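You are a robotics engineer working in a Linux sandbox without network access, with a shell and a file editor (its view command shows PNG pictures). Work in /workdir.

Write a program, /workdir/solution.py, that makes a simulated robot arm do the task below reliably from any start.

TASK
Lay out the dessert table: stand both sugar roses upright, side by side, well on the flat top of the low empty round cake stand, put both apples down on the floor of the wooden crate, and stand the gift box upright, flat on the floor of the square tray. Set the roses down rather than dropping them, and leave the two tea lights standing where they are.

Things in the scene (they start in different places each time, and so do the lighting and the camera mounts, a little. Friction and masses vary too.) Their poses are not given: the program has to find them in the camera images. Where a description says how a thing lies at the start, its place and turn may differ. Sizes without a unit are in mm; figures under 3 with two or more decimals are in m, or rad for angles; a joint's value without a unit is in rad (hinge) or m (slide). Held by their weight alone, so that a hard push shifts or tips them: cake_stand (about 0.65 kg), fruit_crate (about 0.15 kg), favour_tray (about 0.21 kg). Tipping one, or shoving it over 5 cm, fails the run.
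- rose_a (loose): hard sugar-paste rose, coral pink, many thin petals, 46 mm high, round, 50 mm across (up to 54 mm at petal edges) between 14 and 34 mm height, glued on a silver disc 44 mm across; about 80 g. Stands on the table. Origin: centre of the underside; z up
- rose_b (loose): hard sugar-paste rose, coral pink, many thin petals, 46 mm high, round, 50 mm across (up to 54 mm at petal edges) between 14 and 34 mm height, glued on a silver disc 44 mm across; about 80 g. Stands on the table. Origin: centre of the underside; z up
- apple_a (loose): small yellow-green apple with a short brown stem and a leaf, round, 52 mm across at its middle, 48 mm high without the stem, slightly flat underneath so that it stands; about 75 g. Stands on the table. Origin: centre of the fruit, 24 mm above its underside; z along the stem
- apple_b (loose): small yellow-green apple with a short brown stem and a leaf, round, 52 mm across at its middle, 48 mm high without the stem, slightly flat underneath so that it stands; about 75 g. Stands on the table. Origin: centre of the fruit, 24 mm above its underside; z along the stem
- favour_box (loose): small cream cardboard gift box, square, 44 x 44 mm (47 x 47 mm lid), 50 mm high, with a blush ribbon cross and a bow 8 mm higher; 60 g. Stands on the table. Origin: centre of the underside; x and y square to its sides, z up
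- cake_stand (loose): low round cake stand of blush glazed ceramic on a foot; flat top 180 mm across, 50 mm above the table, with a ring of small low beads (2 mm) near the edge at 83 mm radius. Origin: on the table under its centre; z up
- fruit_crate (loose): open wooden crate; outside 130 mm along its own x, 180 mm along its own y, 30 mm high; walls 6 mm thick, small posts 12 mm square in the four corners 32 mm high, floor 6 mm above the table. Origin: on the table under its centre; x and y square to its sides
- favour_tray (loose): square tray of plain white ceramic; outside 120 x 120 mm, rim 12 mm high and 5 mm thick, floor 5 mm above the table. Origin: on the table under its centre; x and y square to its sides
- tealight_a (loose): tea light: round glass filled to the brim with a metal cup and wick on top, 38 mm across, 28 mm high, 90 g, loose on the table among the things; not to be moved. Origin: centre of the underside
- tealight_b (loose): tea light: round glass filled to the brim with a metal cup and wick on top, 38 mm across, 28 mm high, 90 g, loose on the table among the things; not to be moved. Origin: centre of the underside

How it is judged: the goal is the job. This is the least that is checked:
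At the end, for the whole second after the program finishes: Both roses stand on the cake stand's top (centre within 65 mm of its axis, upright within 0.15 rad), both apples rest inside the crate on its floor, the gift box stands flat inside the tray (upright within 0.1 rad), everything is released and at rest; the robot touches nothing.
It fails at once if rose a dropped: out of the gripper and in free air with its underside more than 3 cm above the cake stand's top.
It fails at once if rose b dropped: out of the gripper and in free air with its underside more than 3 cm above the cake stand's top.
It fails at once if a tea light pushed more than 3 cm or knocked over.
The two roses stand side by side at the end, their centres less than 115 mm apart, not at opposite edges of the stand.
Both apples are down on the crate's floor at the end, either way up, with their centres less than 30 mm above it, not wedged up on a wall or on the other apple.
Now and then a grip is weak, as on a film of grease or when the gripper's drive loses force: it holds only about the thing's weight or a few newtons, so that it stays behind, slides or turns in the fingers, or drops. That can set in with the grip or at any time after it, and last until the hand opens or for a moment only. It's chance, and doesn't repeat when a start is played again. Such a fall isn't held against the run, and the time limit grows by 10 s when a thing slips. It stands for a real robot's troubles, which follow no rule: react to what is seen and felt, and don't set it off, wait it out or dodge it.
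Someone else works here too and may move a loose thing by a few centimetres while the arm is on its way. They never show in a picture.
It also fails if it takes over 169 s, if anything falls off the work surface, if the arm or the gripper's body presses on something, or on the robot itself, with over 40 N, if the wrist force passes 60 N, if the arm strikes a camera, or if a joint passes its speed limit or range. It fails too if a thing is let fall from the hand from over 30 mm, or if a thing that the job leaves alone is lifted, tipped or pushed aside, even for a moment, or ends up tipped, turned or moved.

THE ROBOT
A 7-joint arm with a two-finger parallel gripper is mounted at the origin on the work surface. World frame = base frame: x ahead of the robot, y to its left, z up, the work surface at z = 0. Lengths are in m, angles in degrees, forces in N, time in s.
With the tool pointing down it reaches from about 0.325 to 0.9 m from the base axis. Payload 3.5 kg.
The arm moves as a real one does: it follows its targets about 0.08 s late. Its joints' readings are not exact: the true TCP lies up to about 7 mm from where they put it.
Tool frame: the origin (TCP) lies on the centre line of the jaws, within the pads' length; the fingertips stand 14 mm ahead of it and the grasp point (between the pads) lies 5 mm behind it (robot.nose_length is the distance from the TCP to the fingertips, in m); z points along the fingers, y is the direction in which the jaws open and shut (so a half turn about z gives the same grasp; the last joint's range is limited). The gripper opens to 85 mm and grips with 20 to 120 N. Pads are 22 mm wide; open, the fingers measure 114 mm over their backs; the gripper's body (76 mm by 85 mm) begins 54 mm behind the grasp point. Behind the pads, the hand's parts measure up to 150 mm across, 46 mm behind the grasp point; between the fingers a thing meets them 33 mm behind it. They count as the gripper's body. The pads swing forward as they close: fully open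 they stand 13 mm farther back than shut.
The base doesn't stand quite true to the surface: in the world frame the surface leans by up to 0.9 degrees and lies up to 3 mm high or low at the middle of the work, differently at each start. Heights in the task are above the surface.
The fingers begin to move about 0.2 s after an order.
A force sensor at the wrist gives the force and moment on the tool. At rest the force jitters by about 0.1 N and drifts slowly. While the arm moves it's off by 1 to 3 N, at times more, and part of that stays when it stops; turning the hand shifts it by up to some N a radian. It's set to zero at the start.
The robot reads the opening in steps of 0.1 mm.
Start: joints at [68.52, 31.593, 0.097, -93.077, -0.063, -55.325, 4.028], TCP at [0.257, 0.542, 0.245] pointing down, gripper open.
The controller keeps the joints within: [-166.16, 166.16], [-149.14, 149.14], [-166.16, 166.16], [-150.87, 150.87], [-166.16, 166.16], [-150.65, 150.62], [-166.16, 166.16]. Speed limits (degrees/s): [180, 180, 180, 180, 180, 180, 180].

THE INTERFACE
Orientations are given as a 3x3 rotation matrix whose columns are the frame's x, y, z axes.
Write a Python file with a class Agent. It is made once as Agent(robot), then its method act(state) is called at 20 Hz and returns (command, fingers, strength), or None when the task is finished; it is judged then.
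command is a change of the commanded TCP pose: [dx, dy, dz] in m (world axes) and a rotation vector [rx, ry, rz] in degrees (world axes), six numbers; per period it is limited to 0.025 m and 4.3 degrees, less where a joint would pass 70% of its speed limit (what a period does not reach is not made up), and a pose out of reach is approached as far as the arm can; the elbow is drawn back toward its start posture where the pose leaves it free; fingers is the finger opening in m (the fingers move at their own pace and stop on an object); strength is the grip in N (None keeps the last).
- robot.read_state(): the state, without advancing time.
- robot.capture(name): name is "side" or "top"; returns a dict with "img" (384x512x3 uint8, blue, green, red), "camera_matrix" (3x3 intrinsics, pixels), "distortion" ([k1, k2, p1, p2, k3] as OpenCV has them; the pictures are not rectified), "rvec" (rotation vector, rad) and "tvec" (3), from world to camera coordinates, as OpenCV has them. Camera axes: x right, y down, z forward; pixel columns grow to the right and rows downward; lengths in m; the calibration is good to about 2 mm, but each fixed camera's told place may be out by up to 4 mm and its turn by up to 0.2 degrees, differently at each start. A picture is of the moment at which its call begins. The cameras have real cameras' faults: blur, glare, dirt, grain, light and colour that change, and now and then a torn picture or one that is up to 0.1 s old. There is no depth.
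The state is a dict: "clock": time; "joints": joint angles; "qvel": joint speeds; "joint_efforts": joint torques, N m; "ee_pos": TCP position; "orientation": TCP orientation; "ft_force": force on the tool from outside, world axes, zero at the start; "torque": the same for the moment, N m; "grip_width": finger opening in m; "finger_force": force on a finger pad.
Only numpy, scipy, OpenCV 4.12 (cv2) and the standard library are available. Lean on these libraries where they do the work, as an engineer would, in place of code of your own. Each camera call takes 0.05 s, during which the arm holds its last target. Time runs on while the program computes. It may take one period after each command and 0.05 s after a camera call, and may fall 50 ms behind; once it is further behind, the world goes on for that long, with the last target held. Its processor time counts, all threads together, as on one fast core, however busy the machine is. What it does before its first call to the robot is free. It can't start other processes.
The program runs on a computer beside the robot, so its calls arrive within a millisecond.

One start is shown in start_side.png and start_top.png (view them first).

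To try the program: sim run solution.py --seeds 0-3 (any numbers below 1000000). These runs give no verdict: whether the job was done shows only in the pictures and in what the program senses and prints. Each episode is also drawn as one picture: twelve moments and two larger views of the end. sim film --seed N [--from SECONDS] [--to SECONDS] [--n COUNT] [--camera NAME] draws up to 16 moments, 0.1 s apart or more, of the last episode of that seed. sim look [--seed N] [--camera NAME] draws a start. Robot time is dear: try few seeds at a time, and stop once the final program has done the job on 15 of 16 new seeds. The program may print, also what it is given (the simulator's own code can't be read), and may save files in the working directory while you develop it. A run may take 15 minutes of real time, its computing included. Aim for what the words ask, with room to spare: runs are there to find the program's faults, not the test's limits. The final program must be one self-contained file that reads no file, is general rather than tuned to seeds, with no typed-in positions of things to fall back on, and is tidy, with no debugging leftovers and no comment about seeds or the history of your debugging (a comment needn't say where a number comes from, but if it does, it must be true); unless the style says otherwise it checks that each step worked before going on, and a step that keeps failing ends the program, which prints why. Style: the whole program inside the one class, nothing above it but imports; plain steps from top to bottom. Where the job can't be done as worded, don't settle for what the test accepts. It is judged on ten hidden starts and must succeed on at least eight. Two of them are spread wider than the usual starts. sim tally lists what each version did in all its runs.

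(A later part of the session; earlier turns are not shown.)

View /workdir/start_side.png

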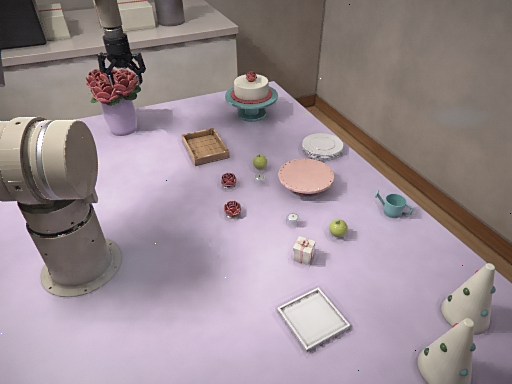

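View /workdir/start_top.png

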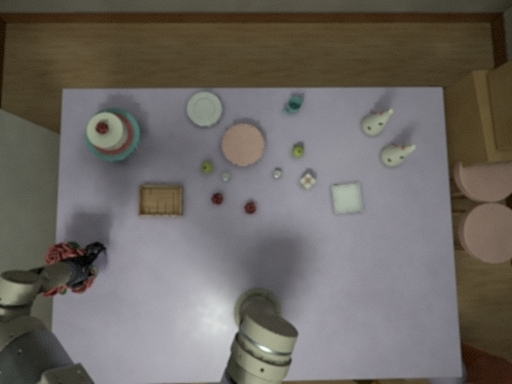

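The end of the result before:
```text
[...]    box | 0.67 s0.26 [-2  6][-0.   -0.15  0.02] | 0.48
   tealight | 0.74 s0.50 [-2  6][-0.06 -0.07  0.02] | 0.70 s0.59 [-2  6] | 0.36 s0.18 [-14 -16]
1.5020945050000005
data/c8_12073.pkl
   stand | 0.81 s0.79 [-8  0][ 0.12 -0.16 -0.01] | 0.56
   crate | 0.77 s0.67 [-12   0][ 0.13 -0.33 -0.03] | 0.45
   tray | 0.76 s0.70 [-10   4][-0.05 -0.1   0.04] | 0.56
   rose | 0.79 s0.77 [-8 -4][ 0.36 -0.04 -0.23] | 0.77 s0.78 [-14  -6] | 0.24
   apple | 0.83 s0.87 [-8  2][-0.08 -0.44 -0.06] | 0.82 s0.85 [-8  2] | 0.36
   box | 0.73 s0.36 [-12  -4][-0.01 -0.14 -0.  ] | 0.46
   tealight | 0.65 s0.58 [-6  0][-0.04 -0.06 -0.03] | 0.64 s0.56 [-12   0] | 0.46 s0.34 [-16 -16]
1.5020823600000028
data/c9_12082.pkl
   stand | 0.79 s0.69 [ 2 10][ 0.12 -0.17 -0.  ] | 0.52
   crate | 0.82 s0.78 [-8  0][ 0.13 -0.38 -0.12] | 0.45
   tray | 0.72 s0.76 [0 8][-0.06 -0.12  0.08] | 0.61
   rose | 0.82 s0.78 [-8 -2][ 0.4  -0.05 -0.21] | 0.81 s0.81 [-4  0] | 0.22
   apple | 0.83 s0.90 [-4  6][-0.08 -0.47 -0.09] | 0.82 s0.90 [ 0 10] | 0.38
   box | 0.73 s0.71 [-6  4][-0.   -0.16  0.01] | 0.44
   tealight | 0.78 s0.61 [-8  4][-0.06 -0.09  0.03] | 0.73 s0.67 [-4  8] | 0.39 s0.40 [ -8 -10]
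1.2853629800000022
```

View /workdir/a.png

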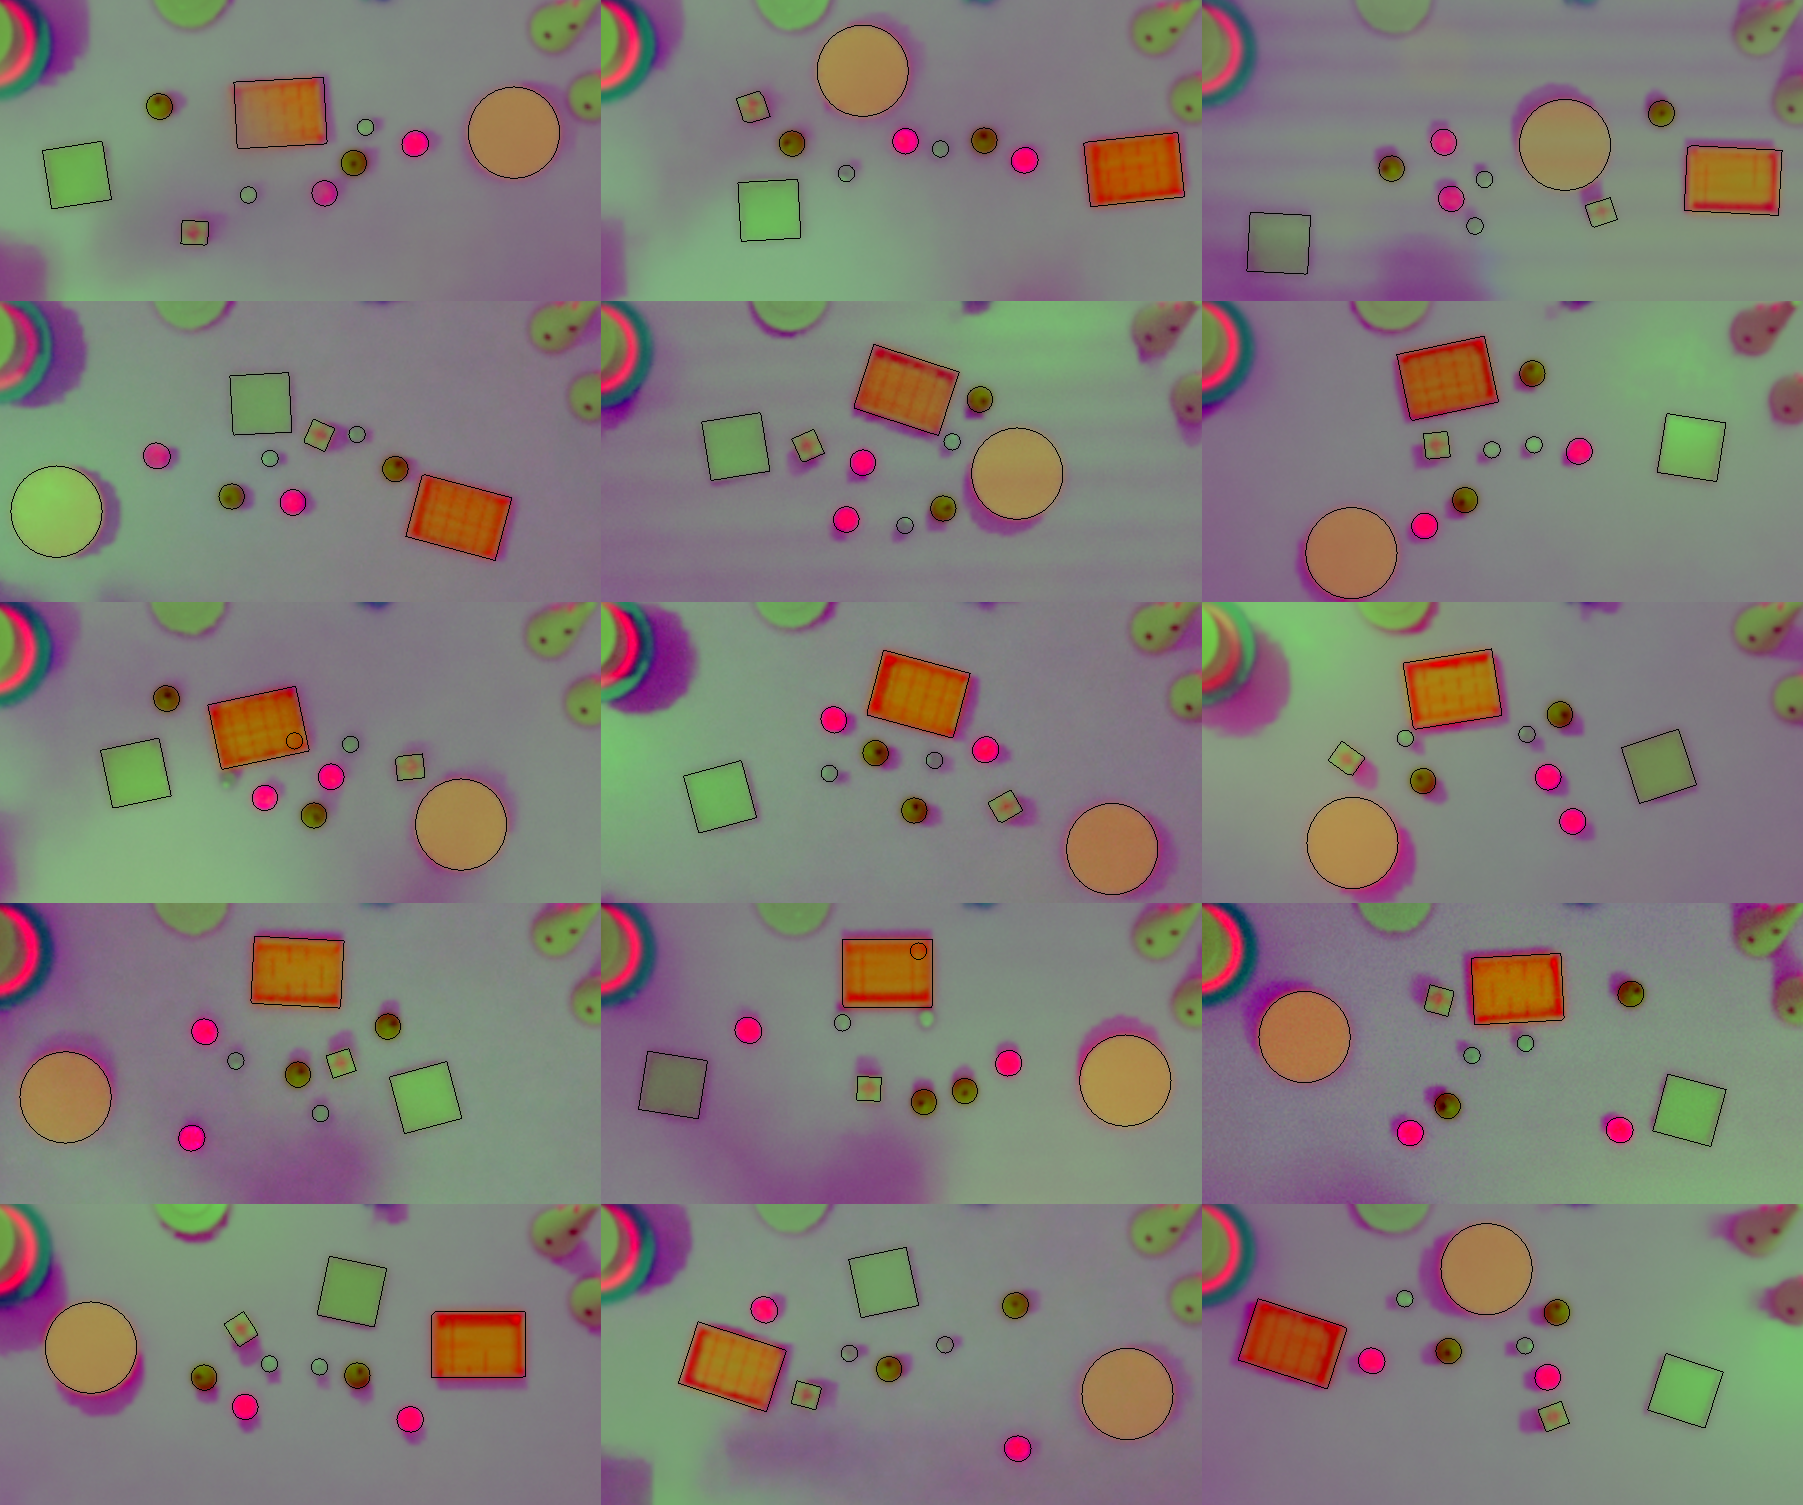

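```bash
cd /workdir; cat > solution.py <<'E'
from copy import copy
from types import SimpleNamespace as Record

import cv2
import numpy as np
from scipy.ndimage import uniform_filter1d
from scipy.spatial.distance import cdist
from scipy.spatial.transform import Rotation


class Agent:
    """Lays out the dessert table: look, move one thing, look again, until all is in place.

    Steps are generators that yield one arm command per control period.
    A pose is [x, y, z, yaw, tilt] of the TCP; the jaws shut square to the yaw.
    """

    HOME = {"box": "tray", "rose": "stand", "apple": "crate"}
    COUNT = {"rose": 2, "apple": 2, "box": 1}
    HEIGHT = {"stand": .052, "crate": .032, "tray": .012,
              "rose": .046, "apple": .058, "box": .058, "tealight": .034}
    FLOOR = {"table": 0., "stand": .05, "crate": .006, "tray": .005}
    WIDTH = {"rose": .052, "apple": .052, "box": .047}
    GRIP_HEIGHT = {"rose": .025, "apple": .025, "box": .029}  # TCP above the underside
    SYMMETRY = {"crate": 180, "tray": 90, "box": 90}  # everything else is round
    # Colours relative to the table: log(red/green), log(blue/green), log(brightness) / 4.
    TINT = {"table": (0, 0, 0), "stand": (.12, -.17, .01), "crate": (.13, -.38, -.06),
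            "tray": (-.06, -.13, .05), "rose": (.44, -.04, -.22), "apple": (-.09, -.48, -.09),
            "box": (-.03, -.16, .03), "ribbon": (.1, -.15, -.04), "tealight": (-.06, -.08, .02)}

    PARK = np.array([.205, .295, .2, 55., 0.])  # hides nothing from either camera
    REACH = (.3, .8)
    TRAVEL_Z = .15
    OPEN, GRIP_FORCE = .085, 30.
    FAST, CARRY, LIFT, CAREFUL, TOUCH = .4, .2, .1, .022, .009  # m/s
    PERIOD = .05
    TRIES = 5

    class Failure(Exception):
        """A step keeps failing; the message says which."""

    def __init__(self, robot):
        self.robot = robot
        self.state = None
        self.target = None
        self.fingers = self.OPEN
        self.plane = np.zeros(3)
        self.things = []
        self.side_view = None
        self.steps = self.lay_table()

    def act(self, state):
        self.state = state
        try:
            return next(self.steps), self.fingers, self.GRIP_FORCE
        except StopIteration:
            self.say("finished: everything is in place")
        except self.Failure as why:
            self.say(f"giving up: {why}")
        return None

    def say(self, text):
        print(f"{self.state['clock']:5.1f} s  {text}")

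    # ------------------------------------------------------------------ the job

    def lay_table(self):
        yield from self.leave_start()
        yield from self.look()
        yield from self.feel_table()
        failures = dict.fromkeys(self.HOME, 0)
        while True:
            yield from self.look()
            waiting = [t for t in self.things if t.kind in self.HOME and not self.in_place(t)]
            if not waiting:
                return
            thing, grip = max(((t, self.plan_grip(t)) for t in waiting), key=lambda c: c[1].merit)
            failures[thing.kind] += 1
            if failures[thing.kind] > self.COUNT[thing.kind] + self.TRIES:
                raise self.Failure(f"a {thing.kind} is still not in place after repeated tries")
            if (yield from self.pick_up(thing, grip)):
                yield from self.deliver(thing)

    def leave_start(self):
        self.target = Record(pose=self.measured_pose(), rotation=Rotation.from_matrix(self.state["orientation"]))
        yield from self.move_to_height(self.target.pose[2] + .05, self.FAST)

    def look(self):
        """Park the arm and find everything afresh."""
        yield from self.travel(self.PARK)
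        for _ in range(self.TRIES):
            missing = self.survey()
            if not missing:
                return
            yield from self.wait(.5)
        raise self.Failure(f"cannot find the {missing}")

    def feel_table(self):
        """Touch the table at three bare spots and fit its plane as the arm measures it."""
        self.fingers = 0.
        rows, heights = [], []
        for xy in self.bare_spots():
            level = self.surface(xy) + self.robot.nose_length
            yield from self.travel(np.r_[xy, self.TRAVEL_Z, self.bearing(xy), 0])
            yield from self.move_to_height(level + .016, self.FAST / 2)
            if not (yield from self.lower(level - .016, self.TOUCH)):
                raise self.Failure("the table is not where it should be")
            rows.append(np.r_[1, xy - (.5, 0)])
            heights.append(self.target.pose[2] - self.robot.nose_length)
            prior = np.diag(.001 / np.array([.005, .012, .012]))
            self.plane = np.linalg.lstsq(np.vstack(rows + [prior]), np.r_[heights, 0, 0, 0], rcond=None)[0]
            self.say(f"table at {xy.round(2)}: {heights[-1] * 1000:.1f} mm")
        self.fingers = self.OPEN

    def pick_up(self, thing, grip):
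        """Grip the thing where it stands. False if that did not work out."""
        self.say(f"picking the {thing.kind} at {thing.xy.round(3)} yaw {grip.pose[3]:.0f}, {grip.room * 1000:.0f} mm of room")
        self.fingers = grip.opening
        over = self.tallest_near([thing.xy], .12) + self.robot.nose_length + .006
        yield from self.travel(np.r_[grip.pose[:2], over + .03, grip.pose[3:]])
        yield from self.settle()
        if self.disturbed(thing):
            self.say("something was moved")
            return False
        yield from self.move_to_height(over, self.LIFT)
        if (yield from self.lower(grip.pose[2], self.CAREFUL)):
            self.say("the fingers met something on the way down")
            return False
        yield from self.set_fingers(0.)
        width = self.state["grip_width"]
        self.say(f"gripped {width * 1000:.1f}")
        if abs(width - self.WIDTH[thing.kind]) > .007:
            self.say(f"bad grip, {width * 1000:.0f} mm wide")
            yield from self.set_fingers(grip.opening)
            return False
        return True

    def deliver(self, thing):
        """Carry the held thing to its home, set it down by touch and let go."""
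        home = self.find(self.HOME[thing.kind])[0]
        self.things.remove(thing)
        width = self.state["grip_width"]
        hang = self.GRIP_HEIGHT[thing.kind]
        spot = self.plan_spot(thing, home)
        via, height = self.plan_route(spot)
        height += hang

        def lost():
            return self.state["grip_width"] < width - .012

        yield from self.move_to_height(height, self.LIFT, stop=lost)
        yield from self.move([(np.r_[p[:2], height, p[3:]], self.CARRY) for p in (via, spot)], stop=lost)
        yield from self.settle()
        if not lost():
            shift = self.displacement(self.photograph("side", 2), home)
            if shift is not None and shift.any():
                self.say(f"the {home.kind} was moved")
                spot[:2] += shift
                yield from self.move([(np.r_[spot[:2], height, spot[3:]], self.LIFT)], stop=lost)
            yield from self.move_to_height(min(height, spot[2] + .035), self.LIFT / 2, stop=lost)
            if not (yield from self.lower(spot[2] + .008, self.CAREFUL, stop=lost)):
                yield from self.lower(spot[2] - .008, self.TOUCH, stop=lost)
        if lost():
            self.say(f"the {thing.kind} slipped out")
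            return
        self.say(f"set the {thing.kind} down {(self.target.pose[2] - spot[2]) * 1000:+.1f} mm from the expected height")
        yield from self.set_fingers(width + .012)

    def in_place(self, thing):
        if thing.support != self.HOME[thing.kind]:
            return False
        offset = np.abs(self.local(self.find(thing.support)[0], thing.xy))
        if thing.kind == "box":
            return offset.max() < .025
        if thing.kind == "apple":
            return offset[0] < .04 and offset[1] < .065
        radius = np.linalg.norm(offset)
        nearer = [r for r in self.find("rose") if r.support == "stand"
                  and np.linalg.norm(self.local(self.find("stand")[0], r.xy)) < radius]
        return radius < .055 and all(np.linalg.norm(r.xy - thing.xy) < .1 for r in nearer)

    # ----------------------------------------------------------------- planning

    def find(self, kind):
        return [t for t in self.things if t.kind == kind]

    def surface(self, xy):
        return self.plane @ np.r_[1, xy[0] - .5, xy[1]]

    def base(self, thing):
        return np.r_[thing.xy, self.surface(thing.xy) + self.FLOOR[thing.support]]

    def local(self, thing, xy):
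        return (xy - thing.xy) @ self.turn(thing.yaw)[:2, :2]

    def inside(self, container, xy, margin=0.):
        offset = np.abs(self.local(container, xy))
        extent = self.parts(container.kind)[0][1][:, :2].max(0) + margin
        if container.kind == "stand":
            return np.linalg.norm(offset, axis=-1) < extent[0]
        return (offset < extent).all(-1)

    def obstacles(self, but=None):
        """Points along the outlines of all things, each at the height of its thing's top."""
        shapes = {"stand": [self.rings((90, 0), (70, 0), (40, 0))], "tealight": [self.rings((23, 0))],
                  "crate": [self.block(130, 180, 0), self.block(118, 168, 0)],
                  "tray": [self.block(120, 120, 0), self.block(110, 110, 0)],
                  "box": [self.block(47, 47, 0)], "rose": [self.rings((27, 0))], "apple": [self.rings((26, 0))]}
        points = []
        for thing in self.things:
            if thing is not but:
                for corners in shapes[thing.kind]:
                    edge = np.linspace(corners, np.roll(corners, 1, 0), 128 // len(corners)).reshape(-1, 3)
                    points.append(edge @ self.turn(thing.yaw).T + self.base(thing) + [0, 0, self.HEIGHT[thing.kind]])
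        return np.vstack(points)

    def tallest_near(self, path, radius):
        points = self.obstacles()
        near = cdist(points[:, :2], np.array(path)[:, :2]).min(1) < radius
        return points[near, 2].max(initial=self.surface(path[0]))

    def hand_room(self, pose, opening, points):
        """The gap between the hand at this pose and the nearest obstacle."""
        across, along, rise = ((points - pose[:3]) @ self.turn(pose[3])).T
        half_width = np.interp(rise, [.01, .045, .055], [.011, .02, .043])
        half_length = opening / 2 + np.interp(rise, [.01, .045], [.0145, .033])
        beyond = np.c_[np.abs(across) - half_width, np.abs(along) - half_length]
        gaps = np.linalg.norm(beyond.clip(0), axis=1) + beyond.max(1).clip(None, 0)
        return gaps[rise > -self.robot.nose_length].min(initial=1.)

    def wrist_yaws(self, xy, first, step):
        """The yaws first + n * step that the last joint takes with ease at this place."""
        yaws = first % step + np.arange(-360, 360, step)
        return yaws[np.abs(yaws - self.bearing(xy)) <= 100]

    def plan_grip(self, thing):
        """The yaw and opening that leave the most room, both to the thing and to its neighbours."""
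        points = self.obstacles(but=thing)
        position = self.base(thing) + [0, 0, self.GRIP_HEIGHT[thing.kind]]
        grips = []
        for yaw in self.wrist_yaws(thing.xy, thing.yaw, self.SYMMETRY.get(thing.kind, 10)):
            pose = np.r_[position, yaw, 0]
            for opening in (self.OPEN, .079, .073, .067):
                room = self.hand_room(pose, opening, points)
                play = (opening - self.WIDTH[thing.kind]) / 2
                merit = min(room, play, .016) + .2 * min(room, .03) - 1e-5 * abs(yaw)
                grips.append(Record(pose=pose, opening=opening, room=room, merit=merit))
        return max(grips, key=lambda g: g.merit)

    def plan_spot(self, thing, home):
        """The pose at which to set the held thing down."""
        mates = [t.xy for t in self.find(thing.kind) if t.support == home.kind]
        if thing.kind == "box":
            choices = [((0, 0), home.yaw, 90)]
        elif thing.kind == "apple":
            choices = [((0, y), home.yaw + 90, 180) for y in (-.038, .038, -.048, .048)]
        else:
            choices = [(r * self.turn(a)[:2, 0], a, 180) for a in range(0, 360, 15) for r in (.035, .046)]
        points = self.obstacles()
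        spots = []
        for offset, first, step in choices:
            xy = home.xy + self.turn(home.yaw)[:2, :2] @ offset
            z = self.surface(xy) + self.FLOOR[home.kind] + self.GRIP_HEIGHT[thing.kind]
            apart = min([np.linalg.norm(xy - mate) for mate in mates], default=.07)
            for yaw in self.wrist_yaws(xy, first, step):
                pose = np.r_[xy, z, yaw, 0]
                room = self.hand_room(pose, self.WIDTH[thing.kind] + .012, points)
                merit = (min(room, .01) + min(apart, .07) - .3 * np.linalg.norm(offset)
                         - .05 * abs(apart - .07) + .01 * np.linalg.norm(xy - thing.xy)
                         - 1e-5 * abs(yaw - self.target.pose[3]))
                spots.append((merit, pose))
        return max(spots, key=lambda s: s[0])[1]

    def plan_route(self, goal):
        """A via pose that keeps the load from passing over other things, and the height to clear."""
        start = self.target.pose
        forward = (goal - start)[:2]
        aside = np.r_[-forward[1], forward[0], 0, 0, 0] / (np.linalg.norm(forward) + 1e-6)
        routes = []
        for bulge in np.linspace(-.15, .15, 11):
            via = (start + goal) / 2 + bulge * aside
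            if bulge and not .36 < np.linalg.norm(via[:2]) < .7:
                continue
            path = np.vstack([self.sweep(start, via, 20), self.sweep(via, goal, 20)])
            cost = np.linalg.norm(np.diff(path[:, :2], axis=0), axis=1).sum() + abs(bulge) / 10
            for thing in self.things:
                if thing.kind not in self.FLOOR:
                    overlap = max(0, .075 - cdist(path[:, :2], [thing.xy]).min())
                    cost += overlap * (10 if thing.kind == "tealight" else 3)
            routes.append((cost, via, path))
        _, via, path = min(routes, key=lambda r: r[0])
        return via, self.tallest_near(path, .07) + .02

    def bare_spots(self):
        """Three places on the table, well clear of everything: left, far and right of the work."""
        grid = np.array([r * self.turn(a)[:2, 0] for r in np.arange(.38, .73, .02) for a in range(-44, 45, 2)])
        grid = grid[cdist(grid, self.obstacles()[:, :2]).min(1) > .08]
        spots = []
        for wish in ((.45, .3), (.7, 0), (.45, -.3)):
            if len(grid):
                spots.append(grid[cdist(grid, [wish]).argmin()])
                grid = grid[cdist(grid, spots).min(1) > .15]
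        return spots

    # ------------------------------------------------------------------- motion

    @staticmethod
    def bearing(xy):
        return np.degrees(np.arctan2(xy[1], xy[0]))

    @staticmethod
    def turn(yaw):
        cos, sin = np.cos(np.radians(yaw)), np.sin(np.radians(yaw))
        return np.array([[cos, -sin, 0], [sin, cos, 0], [0, 0, 1]])

    @staticmethod
    def tool_rotation(pose):
        return Rotation.from_euler("ZYX", [pose[3], pose[4], 180], degrees=True)

    def measured_pose(self):
        return np.r_[self.state["ee_pos"], self.bearing(self.state["orientation"][:, 0]), 0]

    def sweep(self, start, goal, count):
        """Poses from start to goal that swing round the arm's base rather than cutting across it."""
        path = np.linspace(start, goal, count + 1)[1:]
        ends = [(np.linalg.norm(p[:2]), np.arctan2(p[1], p[0])) for p in (start, goal)]
        radius, angle = np.linspace(*ends, count + 1)[1:].T
        path[:, :2] = np.c_[radius * np.cos(angle), radius * np.sin(angle)]
        return path

    def command(self, pose):
        rotation = self.tool_rotation(pose)
        step = np.r_[(pose - self.target.pose)[:3], (rotation * self.target.rotation.inv()).as_rotvec(degrees=True)]
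        self.target = Record(pose=np.array(pose), rotation=rotation)
        return step

    def wait(self, seconds):
        for _ in range(round(seconds / self.PERIOD)):
            yield np.zeros(6)

    def move(self, legs, stop=lambda: False, smooth=7):
        """Run through (pose, speed) legs with rounded corners. True if stop() cut it short."""
        path = [self.target.pose] * smooth
        for goal, speed in legs:
            start = path[-1]
            length = np.linalg.norm(np.diff(self.sweep(start, goal, 10)[:, :3], axis=0, prepend=[start[:3]]), axis=1).sum()
            seconds = max(length / speed, np.abs(goal - start)[3:].max() / 75)
            path.extend(self.sweep(start, goal, int(seconds / self.PERIOD) + 1))
        path = uniform_filter1d(path + path[-1:] * (smooth // 2), smooth, axis=0, mode="nearest")
        for pose in path[smooth - smooth // 2:]:
            if stop():
                return True
            yield self.command(pose)
        return False

    def at_height(self, z):
        return np.r_[self.target.pose[:2], z, self.target.pose[3:]]

    def move_to_height(self, z, speed, stop=lambda: False):
        return (yield from self.move([(self.at_height(z), speed)], stop))

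    def travel(self, goal):
        """Go to the goal with an empty hand, over everything on the table."""
        if np.allclose(self.target.pose, goal):
            return
        z = self.target.pose[2]
        legs = [(self.at_height(z + .05), self.LIFT * 1.5)] if z < self.TRAVEL_Z - .05 else []
        legs += [(self.at_height(max(z, self.TRAVEL_Z + .01)), self.FAST / 2),
                 (np.r_[goal[:2], max(goal[2], self.TRAVEL_Z), goal[3:]], self.FAST), (goal, self.FAST / 2)]
        yield from self.move(legs)

    def settle(self):
        """Let the arm catch up, and send again whatever part of the motion it left out."""
        for _ in range(self.TRIES):
            yield from self.wait(.2)
            rotation = Rotation.from_matrix(self.state["orientation"])
            offset = np.linalg.norm(self.state["ee_pos"] - self.target.pose[:3])
            if offset < .004 and (rotation * self.target.rotation.inv()).magnitude() < .02:
                return
            self.say(f"the arm is {offset * 1000:.0f} mm off its target")
            goal = self.target.pose
            self.target = Record(pose=np.r_[self.state["ee_pos"], goal[3:]], rotation=rotation)
            yield from self.move([(goal, self.LIFT)])
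        raise self.Failure("the arm does not reach its target")

    def lower(self, z, speed, stop=lambda: False):
        """Go down to z, or until something pushes back. True on contact, which is eased at once."""
        forces = []
        for _ in range(4):
            yield from self.wait(self.PERIOD)
            forces.append(self.state["ft_force"])
        free = np.mean(forces[1:], axis=0)

        def pushed():
            return np.linalg.norm(self.state["ft_force"] - free) > 4

        yield from self.move([(self.at_height(z), speed)], lambda: pushed() or stop(), smooth=3)
        for _ in range(3):
            if pushed():
                yield self.command(self.at_height(self.state["ee_pos"][2]))
                return True
            yield from self.wait(self.PERIOD)
        return False

    def set_fingers(self, opening):
        """Order an opening and wait until the fingers have stopped."""
        self.fingers = opening
        yield from self.wait(.3)
        for _ in range(15):
            before = self.state["grip_width"]
            yield from self.wait(.1)
            if abs(self.state["grip_width"] - before) < .0003:
                return

    # ------------------------------------------------------------------- vision

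    def survey(self):
        """Locate everything in the top camera. Returns the kind that was not found, if any."""
        view = self.photograph("top", 5)
        self.side_view = self.photograph("side", 3)
        rest = copy(view)
        found = []
        for kind in ("crate", "stand", "tray"):
            found += self.detect(rest, kind, 1, found, ["table"])
            rest.tint = self.without(rest, found[-1])
        for kind, count in self.COUNT.items():
            found += self.detect(view, kind, count, found, self.FLOOR)
        for thing in found:
            if thing.score < .4:
                return thing.kind
        for thing in found[3:]:
            rest.tint = self.without(rest, thing)
        lights = self.detect(rest, "tealight", 4, found, ["table"])
        self.things = found + lights[:2] + [t for t in lights[2:] if t.score > .7 * lights[1].score]
        self.average_cameras()
        return None

    def detect(self, view, kind, count, found, supports):
        """The best matches for one kind of thing on any of the supports, best first."""
        containers = {t.kind: t for t in found if t.kind in self.FLOOR}
        yaws = np.arange(0, self.SYMMETRY.get(kind, 1), 15)
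        candidates = []
        for support in supports:
            if support == "table":
                grid, score, yaw = self.match(view, kind, support, np.array([.52, 0]), (.28, .58), yaws, .004)
                radius = np.linalg.norm(grid, axis=1)
                possible = (radius > self.REACH[0]) & (radius < self.REACH[1])
                for container in containers.values():
                    possible &= ~self.inside(container, grid, .008)
            else:
                grid, score, yaw = self.match(view, kind, support, containers[support].xy, .11, yaws, .004)
                possible = self.inside(containers[support], grid, -.008)
            for other in found:
                if other.kind not in self.FLOOR:
                    possible &= np.linalg.norm(grid - other.xy, axis=1) > .035
            for _ in range(count):
                best = np.argmax(np.where(possible, score, -1))
                candidates.append(Record(kind=kind, support=support, xy=grid[best], yaw=yaw[best], score=score[best]))
                possible &= np.linalg.norm(grid - grid[best], axis=1) > .035
        chosen = []
        for thing in sorted(candidates, key=lambda t: -t.score):
            if len(chosen) < count and all(np.linalg.norm(thing.xy - t.xy) > .035 for t in chosen):
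                yaws = thing.yaw + (np.arange(-12, 13, 3) if kind in self.SYMMETRY else np.zeros(1))
                step = .002 if kind in self.FLOOR else .001
                grid, score, yaw = self.match(view, kind, thing.support, thing.xy, .008, yaws, step)
                best = score.argmax()
                thing.xy, thing.yaw, thing.score = grid[best], yaw[best], score[best]
                chosen.append(thing)
        return chosen

    def average_cameras(self):
        """Meet the side camera halfway across its line of sight, which halves the mounts' errors."""
        shifts = []
        for thing in self.find("rose") + self.find("apple"):
            grid, score, _ = self.match(self.side_view, thing.kind, thing.support, thing.xy, .02, [0], .002)
            if score.max() > .6:
                across = self.turn(self.bearing(thing.xy - self.side_view.eye[:2]))[:2, 1]
                shifts.append(across * (across @ (grid[score.argmax()] - thing.xy)))
        for thing in self.things:
            thing.xy = thing.xy + (np.median(shifts, axis=0) / 2 if shifts else 0)

    def disturbed(self, thing):
        """Whether the side camera shows this thing or a neighbour away from where it was surveyed."""
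        view = self.photograph("side", 2)
        for other in self.things:
            if np.linalg.norm(other.xy - thing.xy) < (.17 if other.kind in self.FLOOR else .12):
                shift = self.displacement(view, other)
                if other is thing and shift is None or shift is not None and shift.any():
                    return True
        return False

    def displacement(self, view, thing):
        """How far the thing has moved since the survey, as the side camera sees it; None if unclear."""
        step, span = .003, np.array([20, 20])
        body = self.parts(thing.kind)[0][1] @ self.turn(thing.yaw).T + self.base(thing)
        centre = body.mean(0)
        half = np.full(2, int(.15 / step) if thing.kind in self.FLOOR else int(.08 / step))
        hand = np.vstack([self.block(56, 116, -26), self.block(80, 150, 50, 300)])
        hand = hand @ self.turn(self.target.pose[3]).T + self.state["ee_pos"]
        outline = cv2.dilate(self.silhouette(view, body, centre, half, step), np.ones((7, 7)))
        weight = outline * (1 - self.silhouette(view, hand, centre, half, step))
        if weight.sum() < .3 * outline.sum():
            return None
        before = self.rectify(self.side_view, centre, half + span, step)
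        score = self.correlate(before, self.rectify(view, centre, half, step), weight)
        unmoved = score[span[1] - 1:span[1] + 2, span[0] - 1:span[0] + 2].max()
        shift = (span - cv2.minMaxLoc(score)[3]) * step
        self.say(f"   {thing.kind} vis {weight.sum() / outline.sum():.2f} un {unmoved:.2f} best {score.max():.2f} {shift * 1000}")
        if score.max() > max(.6, unmoved + .08):
            return shift
        return np.zeros(2) if unmoved > .45 else None

    def photograph(self, name, count):
        """The median of several pictures, as tints that hardly depend on the light."""
        shots = [self.robot.capture(name) for _ in range(count)]
        logs = [cv2.log(shot["img"].astype(np.float32) + 6) for shot in shots]
        median = np.median([log - log.mean() for log in logs], axis=0)
        tint = cv2.transform(median, np.float32([[0, -1, 1], [1, -1, 0], [1 / 12] * 3]))
        shot = shots[0]
        rotation = cv2.Rodrigues(shot["rvec"])[0]
        return Record(tint=tint, rotation=rotation, shift=shot["tvec"], eye=-rotation.T @ shot["tvec"],
                      lens=(shot["camera_matrix"], shot["distortion"]))

    def without(self, view, thing):
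        """The view's picture with the thing painted over in the colour around it."""
        body = self.parts(thing.kind)[0][1] @ self.turn(thing.yaw).T + self.base(thing)
        pixels = cv2.projectPoints(body, view.rotation, view.shift, *view.lens)[0]
        mask = np.zeros(view.tint.shape[:2], np.uint8)
        cv2.fillConvexPoly(mask, cv2.convexHull(np.rint(pixels).astype(np.int32)), 1)
        near, far = (cv2.dilate(mask, cv2.getStructuringElement(cv2.MORPH_ELLIPSE, (n, n))) > 0 for n in (5, 15))
        return np.where(near[..., None], np.median(view.tint[far & ~near], axis=0), view.tint)

    def match(self, view, kind, support, xy, reach, yaws, step):
        """Slide a drawing of the thing over the picture. Returns places, their scores and best yaws."""
        parts = self.parts(kind)
        body = parts[0][1]
        base = np.r_[xy, self.surface(xy) + self.FLOOR[support]]
        centre = base + [0, 0, body[:, 2].mean()]
        slant = np.linalg.norm((centre - view.eye)[:2]) / view.eye[2]
        size = np.linalg.norm(body[:, :2], axis=1).max() + slant * np.ptp(body[:, 2]) / 2 + .014
        half = np.full(2, int(size / step) + 1)
        span = np.ceil(np.broadcast_to(reach, 2) / step).astype(int)
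        picture = self.rectify(view, centre, half + span, step)
        rim = cv2.getStructuringElement(cv2.MORPH_ELLIPSE, (2 * round(.011 / step) + 1,) * 2)
        scores = []
        for yaw in yaws:
            covers = [self.silhouette(view, p @ self.turn(yaw).T + base, centre, half, step) for _, p in parts]
            drawing = np.full(covers[0].shape + (3,), self.TINT[support], np.float32)
            for (tint, _), cover in zip(parts, covers):
                drawing += cover[..., None] * (np.float32(self.TINT[tint]) - drawing)
            drawing = cv2.GaussianBlur(drawing, (0, 0), .004 / step)
            scores.append(self.correlate(picture, drawing, cv2.dilate(covers[0], rim)).ravel())
        grid = np.stack(np.meshgrid(*[np.arange(-n, n + 1) * step for n in span]), -1).reshape(-1, 2)
        return grid + xy, np.max(scores, axis=0), np.asarray(yaws)[np.argmax(scores, axis=0)]

    @staticmethod
    def correlate(picture, pattern, weight):
        """Weighted normalised correlation, damped where the picture is much fainter than the pattern."""
        def slide(image, kernel):
            return cv2.matchTemplate(np.ascontiguousarray(image), kernel, cv2.TM_CCORR)

        weight = weight / weight.sum()
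        picture = picture - picture.mean((0, 1))
        pattern = pattern - (pattern * weight[..., None]).sum((0, 1))
        weighted = pattern * weight[..., None]
        power = (weighted * pattern).sum()
        spread = slide((picture ** 2).sum(2), weight) - sum(slide(picture[..., c], weight) ** 2 for c in range(3))
        return slide(picture, weighted) / np.sqrt((spread.clip(0) + .15 * power) * power + 1e-12)

    @staticmethod
    def rectify(view, centre, half, step):
        """The picture laid onto the level plane through centre; columns run along x, rows along y."""
        corner = centre - np.r_[half * step, 0]
        to_camera = np.c_[view.rotation[:, :2] * step, view.rotation @ corner + view.shift]
        maps = cv2.initUndistortRectifyMap(*view.lens, None, np.linalg.inv(to_camera), tuple(2 * half + 1), cv2.CV_32FC1)
        return cv2.remap(view.tint, *maps, cv2.INTER_LINEAR, borderMode=cv2.BORDER_REPLICATE)

    @staticmethod
    def silhouette(view, points, centre, half, step):
        """How much of each pixel of a rectified picture a convex body covers."""
        rays = points - view.eye
        flat = view.eye[:2] + rays[:, :2] * (centre[2] - view.eye[2]) / rays[:, 2:]
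        pixels = ((flat - centre[:2]) / step + half) * 4 + 1.5
        fine = np.zeros((2 * half[::-1] + 1) * 4, np.uint8)
        cv2.fillConvexPoly(fine, cv2.convexHull(np.rint(pixels).astype(np.int32)), 255)
        return cv2.resize(fine, tuple(2 * half + 1), interpolation=cv2.INTER_AREA).astype(np.float32) / 255

    # ------------------------------------------------------------------- shapes

    def parts(self, kind):
        """A thing as (tint, points of a convex part) in drawing order, its body first."""
        if kind == "box":
            return [("box", np.vstack([self.block(44, 44, 0), self.block(47, 47, 38, 50)])),
                    ("ribbon", self.block(47, 7, 50)), ("ribbon", self.block(7, 47, 50)),
                    ("ribbon", self.rings((11, 54)))]
        ball = [(26 * np.cos(a), 24 + 24 * np.sin(a)) for a in np.linspace(-1.3, 1.3, 9)]
        bodies = {"stand": self.rings((88, 44), (90, 50)), "crate": self.block(130, 180, 0, 30),
                  "tray": self.block(120, 120, 0, 12), "apple": self.rings(*ball),
                  "rose": self.rings((18, 4), (25, 14), (25, 31), (12, 43)), "tealight": self.rings((17, 27))}
        return [(kind, bodies[kind])]

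    @staticmethod
    def rings(*levels):
        """Points in m on level circles given as (radius, height) in mm."""
        angles = np.linspace(0, 2 * np.pi, 32, endpoint=False)
        return np.vstack([np.c_[r * np.cos(angles), r * np.sin(angles), np.full(32, z)] for r, z in levels]) / 1000

    @staticmethod
    def block(length, width, *heights):
        """Corners in m of level rectangles given in mm."""
        signs = ((1, 1), (-1, 1), (-1, -1), (1, -1))
        return np.array([(x * length / 2, y * width / 2, z) for z in heights for x, y in signs]) / 1000
E
cat > hook.py <<'E'


import pickle, os, time
_Base = Agent
class Agent(_Base):
    def __init__(s, robot):
        s.log=[]; s.shots=[]; s.ev=[]
        class P:
            nose_length=robot.nose_length
            read_state=robot.read_state
            def capture(_, n):
                c=robot.capture(n); s.shots.append((s.state['clock'],n,c)); return c
        super().__init__(P())
    def say(s,t):
        s.ev.append((s.state['clock'],t,s.state['ee_pos'],s.target.pose.copy())); super().say(t)
    def survey(s):
        t=time.process_time(); r=super().survey()
        s.ev.append((s.state['clock'],'survey',[dict(vars(x)) for x in s.things],s.plane))
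        print('%5.1f    survey %.1fs'%(s.state['clock'],time.process_time()-t),r,' '.join('%s%s:%.2f'%(x.kind[:3],'' if x.support=='table' else '@'+x.support[:2],x.score) for x in s.things))
        return r
    def act(s,st):
        s.log.append(st)
        r=super().act(st)
        if r is None or st['clock']>165 and not hasattr(s,'saved'):
            s.saved=1
            pickle.dump((s.log,s.shots,s.ev),open('/workdir/data/r_%d.pkl'%os.getpid(),'wb')); print('saved',os.getpid())
        return r
E
cat > t2.py <<'E'
import numpy as np,cv2,pickle,glob,time
from solution import *
class R:
    nose_length=.014
    def __init__(s,d): s.d=d; s.i=0
    def capture(s,n): s.i+=1; return s.d[n][s.i%len(s.d[n])]
for f in sorted(glob.glob('data/c*.pkl')):
    a=Agent(R(pickle.load(open(f,'rb'))))
    t=time.process_time(); r=a.survey()
    print('%.1f'%(time.process_time()-t),r,' '.join('%s%s:%.2f'%(x.kind[:3],'' if x.support=='table' else '@'+x.support[:2],x.score) for x in a.things))
    t=time.process_time()
    print('     ',[(round(g.room*1000),g.opening) for g in [a.plan_grip(t) for t in a.things if t.kind in a.HOME]],np.round(a.bare_spots(),2).tolist(),round(time.process_time()-t,2))
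E
python3 t2.py
```

```text
1.0 None cra:0.69 sta:0.88 tra:0.87 ros:0.88 ros:0.66 app:0.89 app:0.88 box:0.85 tea:0.80 tea:0.80
      [(30, 0.085), (34, 0.085), (20, 0.085), (87, 0.085), (60, 0.085)] [[0.47, 0.3], [0.71, -0.13], [0.45, -0.3]] 0.08
1.3 None cra:0.89 sta:0.86 tra:0.84 ros:0.89 ros:0.87 app:0.89 app:0.89 box:0.84 tea:0.90 tea:0.74
      [(32, 0.085), (30, 0.085), (30, 0.085), (34, 0.085), (49, 0.085)] [[0.46, 0.41], [0.69, -0.1], [0.43, -0.29]] 0.08
1.0 None cra:0.80 sta:0.74 tra:0.77 ros:0.80 ros:0.78 app:0.85 app:0.85 box:0.69 tea:0.73 tea:0.63
      [(33, 0.085), (23, 0.085), (50, 0.085), (30, 0.085), (44, 0.085)] [[0.43, 0.29], [0.7, 0.0], [0.5, -0.29]] 0.1
1.0 None cra:0.88 sta:0.58 tra:0.86 ros:0.87 ros:0.76 app:0.89 app:0.85 box:0.82 tea:0.80 tea:0.79
      [(30, 0.085), (68, 0.085), (35, 0.085), (33, 0.085), (35, 0.085)] [[0.43, 0.29], [0.7, -0.07], [0.56, -0.35]] 0.09
1.0 None cra:0.81 sta:0.80 tra:0.86 ros:0.87 ros:0.87 app:0.88 app:0.84 box:0.80 tea:0.71 tea:0.61
      [(39, 0.085), (37, 0.085), (40, 0.085), (21, 0.085), (38, 0.085)] [[0.42, 0.31], [0.68, 0.17], [0.42, -0.37]] 0.08
1.1 None cra:0.86 sta:0.83 tra:0.77 ros:0.90 ros:0.87 app:0.88 app:0.88 box:0.79 tea:0.66 tea:0.63
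      [(37, 0.085), (35, 0.085), (34, 0.085), (34, 0.085), (31, 0.079)] [[0.52, 0.3], [0.66, -0.16], [0.43, -0.29]] 0.09
1.0 None cra:0.87 sta:0.86 tra:0.86 ros:0.89 ros:0.88 app:0.89 app:0.89 box:0.87 tea:0.90 tea:0.73
      [(31, 0.085), (32, 0.085), (27, 0.085), (34, 0.085), (22, 0.079)] [[0.38, 0.26], [0.7, -0.07], [0.58, -0.36]] 0.11
1.1 None cra:0.87 sta:0.86 tra:0.83 ros:0.89 ros:0.88 app:0.88 app:0.88 box:0.82 tea:0.72 tea:0.72
      [(31, 0.085), (30, 0.085), (23, 0.085), (66, 0.085), (77, 0.085)] [[0.41, 0.22], [0.67, -0.22], [0.49, -0.31]] 0.1
1.0 None cra:0.81 sta:0.76 tra:0.88 ros:0.88 ros:0.89 app:0.88 app:0.88 box:0.68 tea:0.73 tea:0.74
      [(47, 0.085), (47, 0.085), (38, 0.085), (34, 0.085), (31, 0.085)] [[0.48, 0.43], [0.54, 0.06], [0.39, -0.35]] 0.13
1.0 None cra:0.86 sta:0.83 tra:0.86 ros:0.89 ros:0.88 app:0.90 app:0.89 box:0.84 tea:0.87 tea:0.86
      [(35, 0.085), (98, 0.085), (25, 0.085), (30, 0.085), (40, 0.085)] [[0.48, 0.28], [0.67, -0.27], [0.47, -0.4]] 0.1
1.0 None cra:0.85 sta:0.80 tra:0.88 ros:0.88 ros:0.88 app:0.89 app:0.89 box:0.82 tea:0.78 tea:0.75
      [(57, 0.085), (40, 0.085), (35, 0.085), (34, 0.085), (68, 0.085)] [[0.45, 0.3], [0.68, -0.15], [0.44, -0.28]] 0.09
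1.0 None cra:0.85 sta:0.87 tra:0.87 ros:0.88 ros:0.90 app:0.90 app:0.87 box:0.86 tea:0.85 tea:0.81
      [(34, 0.085), (34, 0.085), (79, 0.085), (37, 0.085), (39, 0.085)] [[0.43, 0.29], [0.54, -0.15], [0.3, -0.29]] 0.09
1.1 None cra:0.85 sta:0.70 tra:0.89 ros:0.89 ros:0.89 app:0.89 app:0.88 box:0.72 tea:0.79 tea:0.73
      [(54, 0.085), (33, 0.085), (35, 0.085), (32, 0.085), (29, 0.079)] [[0.43, 0.29], [0.7, 0.05], [0.41, -0.35]] 0.08
1.0 None cra:0.81 sta:0.85 tra:0.85 ros:0.87 ros:0.85 app:0.89 app:0.88 box:0.80 tea:0.70 tea:0.68
      [(80, 0.085), (35, 0.085), (85, 0.085), (32, 0.085), (45, 0.085)] [[0.36, 0.32], [0.67, -0.12], [0.47, -0.27]] 0.08
1.0 None cra:0.86 sta:0.81 tra:0.81 ros:0.88 ros:0.88 app:0.88 app:0.88 box:0.79 tea:0.80 tea:0.76
      [(34, 0.085), (33, 0.085), (53, 0.085), (31, 0.085), (37, 0.085)] [[0.41, 0.28], [0.69, -0.2], [0.49, -0.22]] 0.08
```

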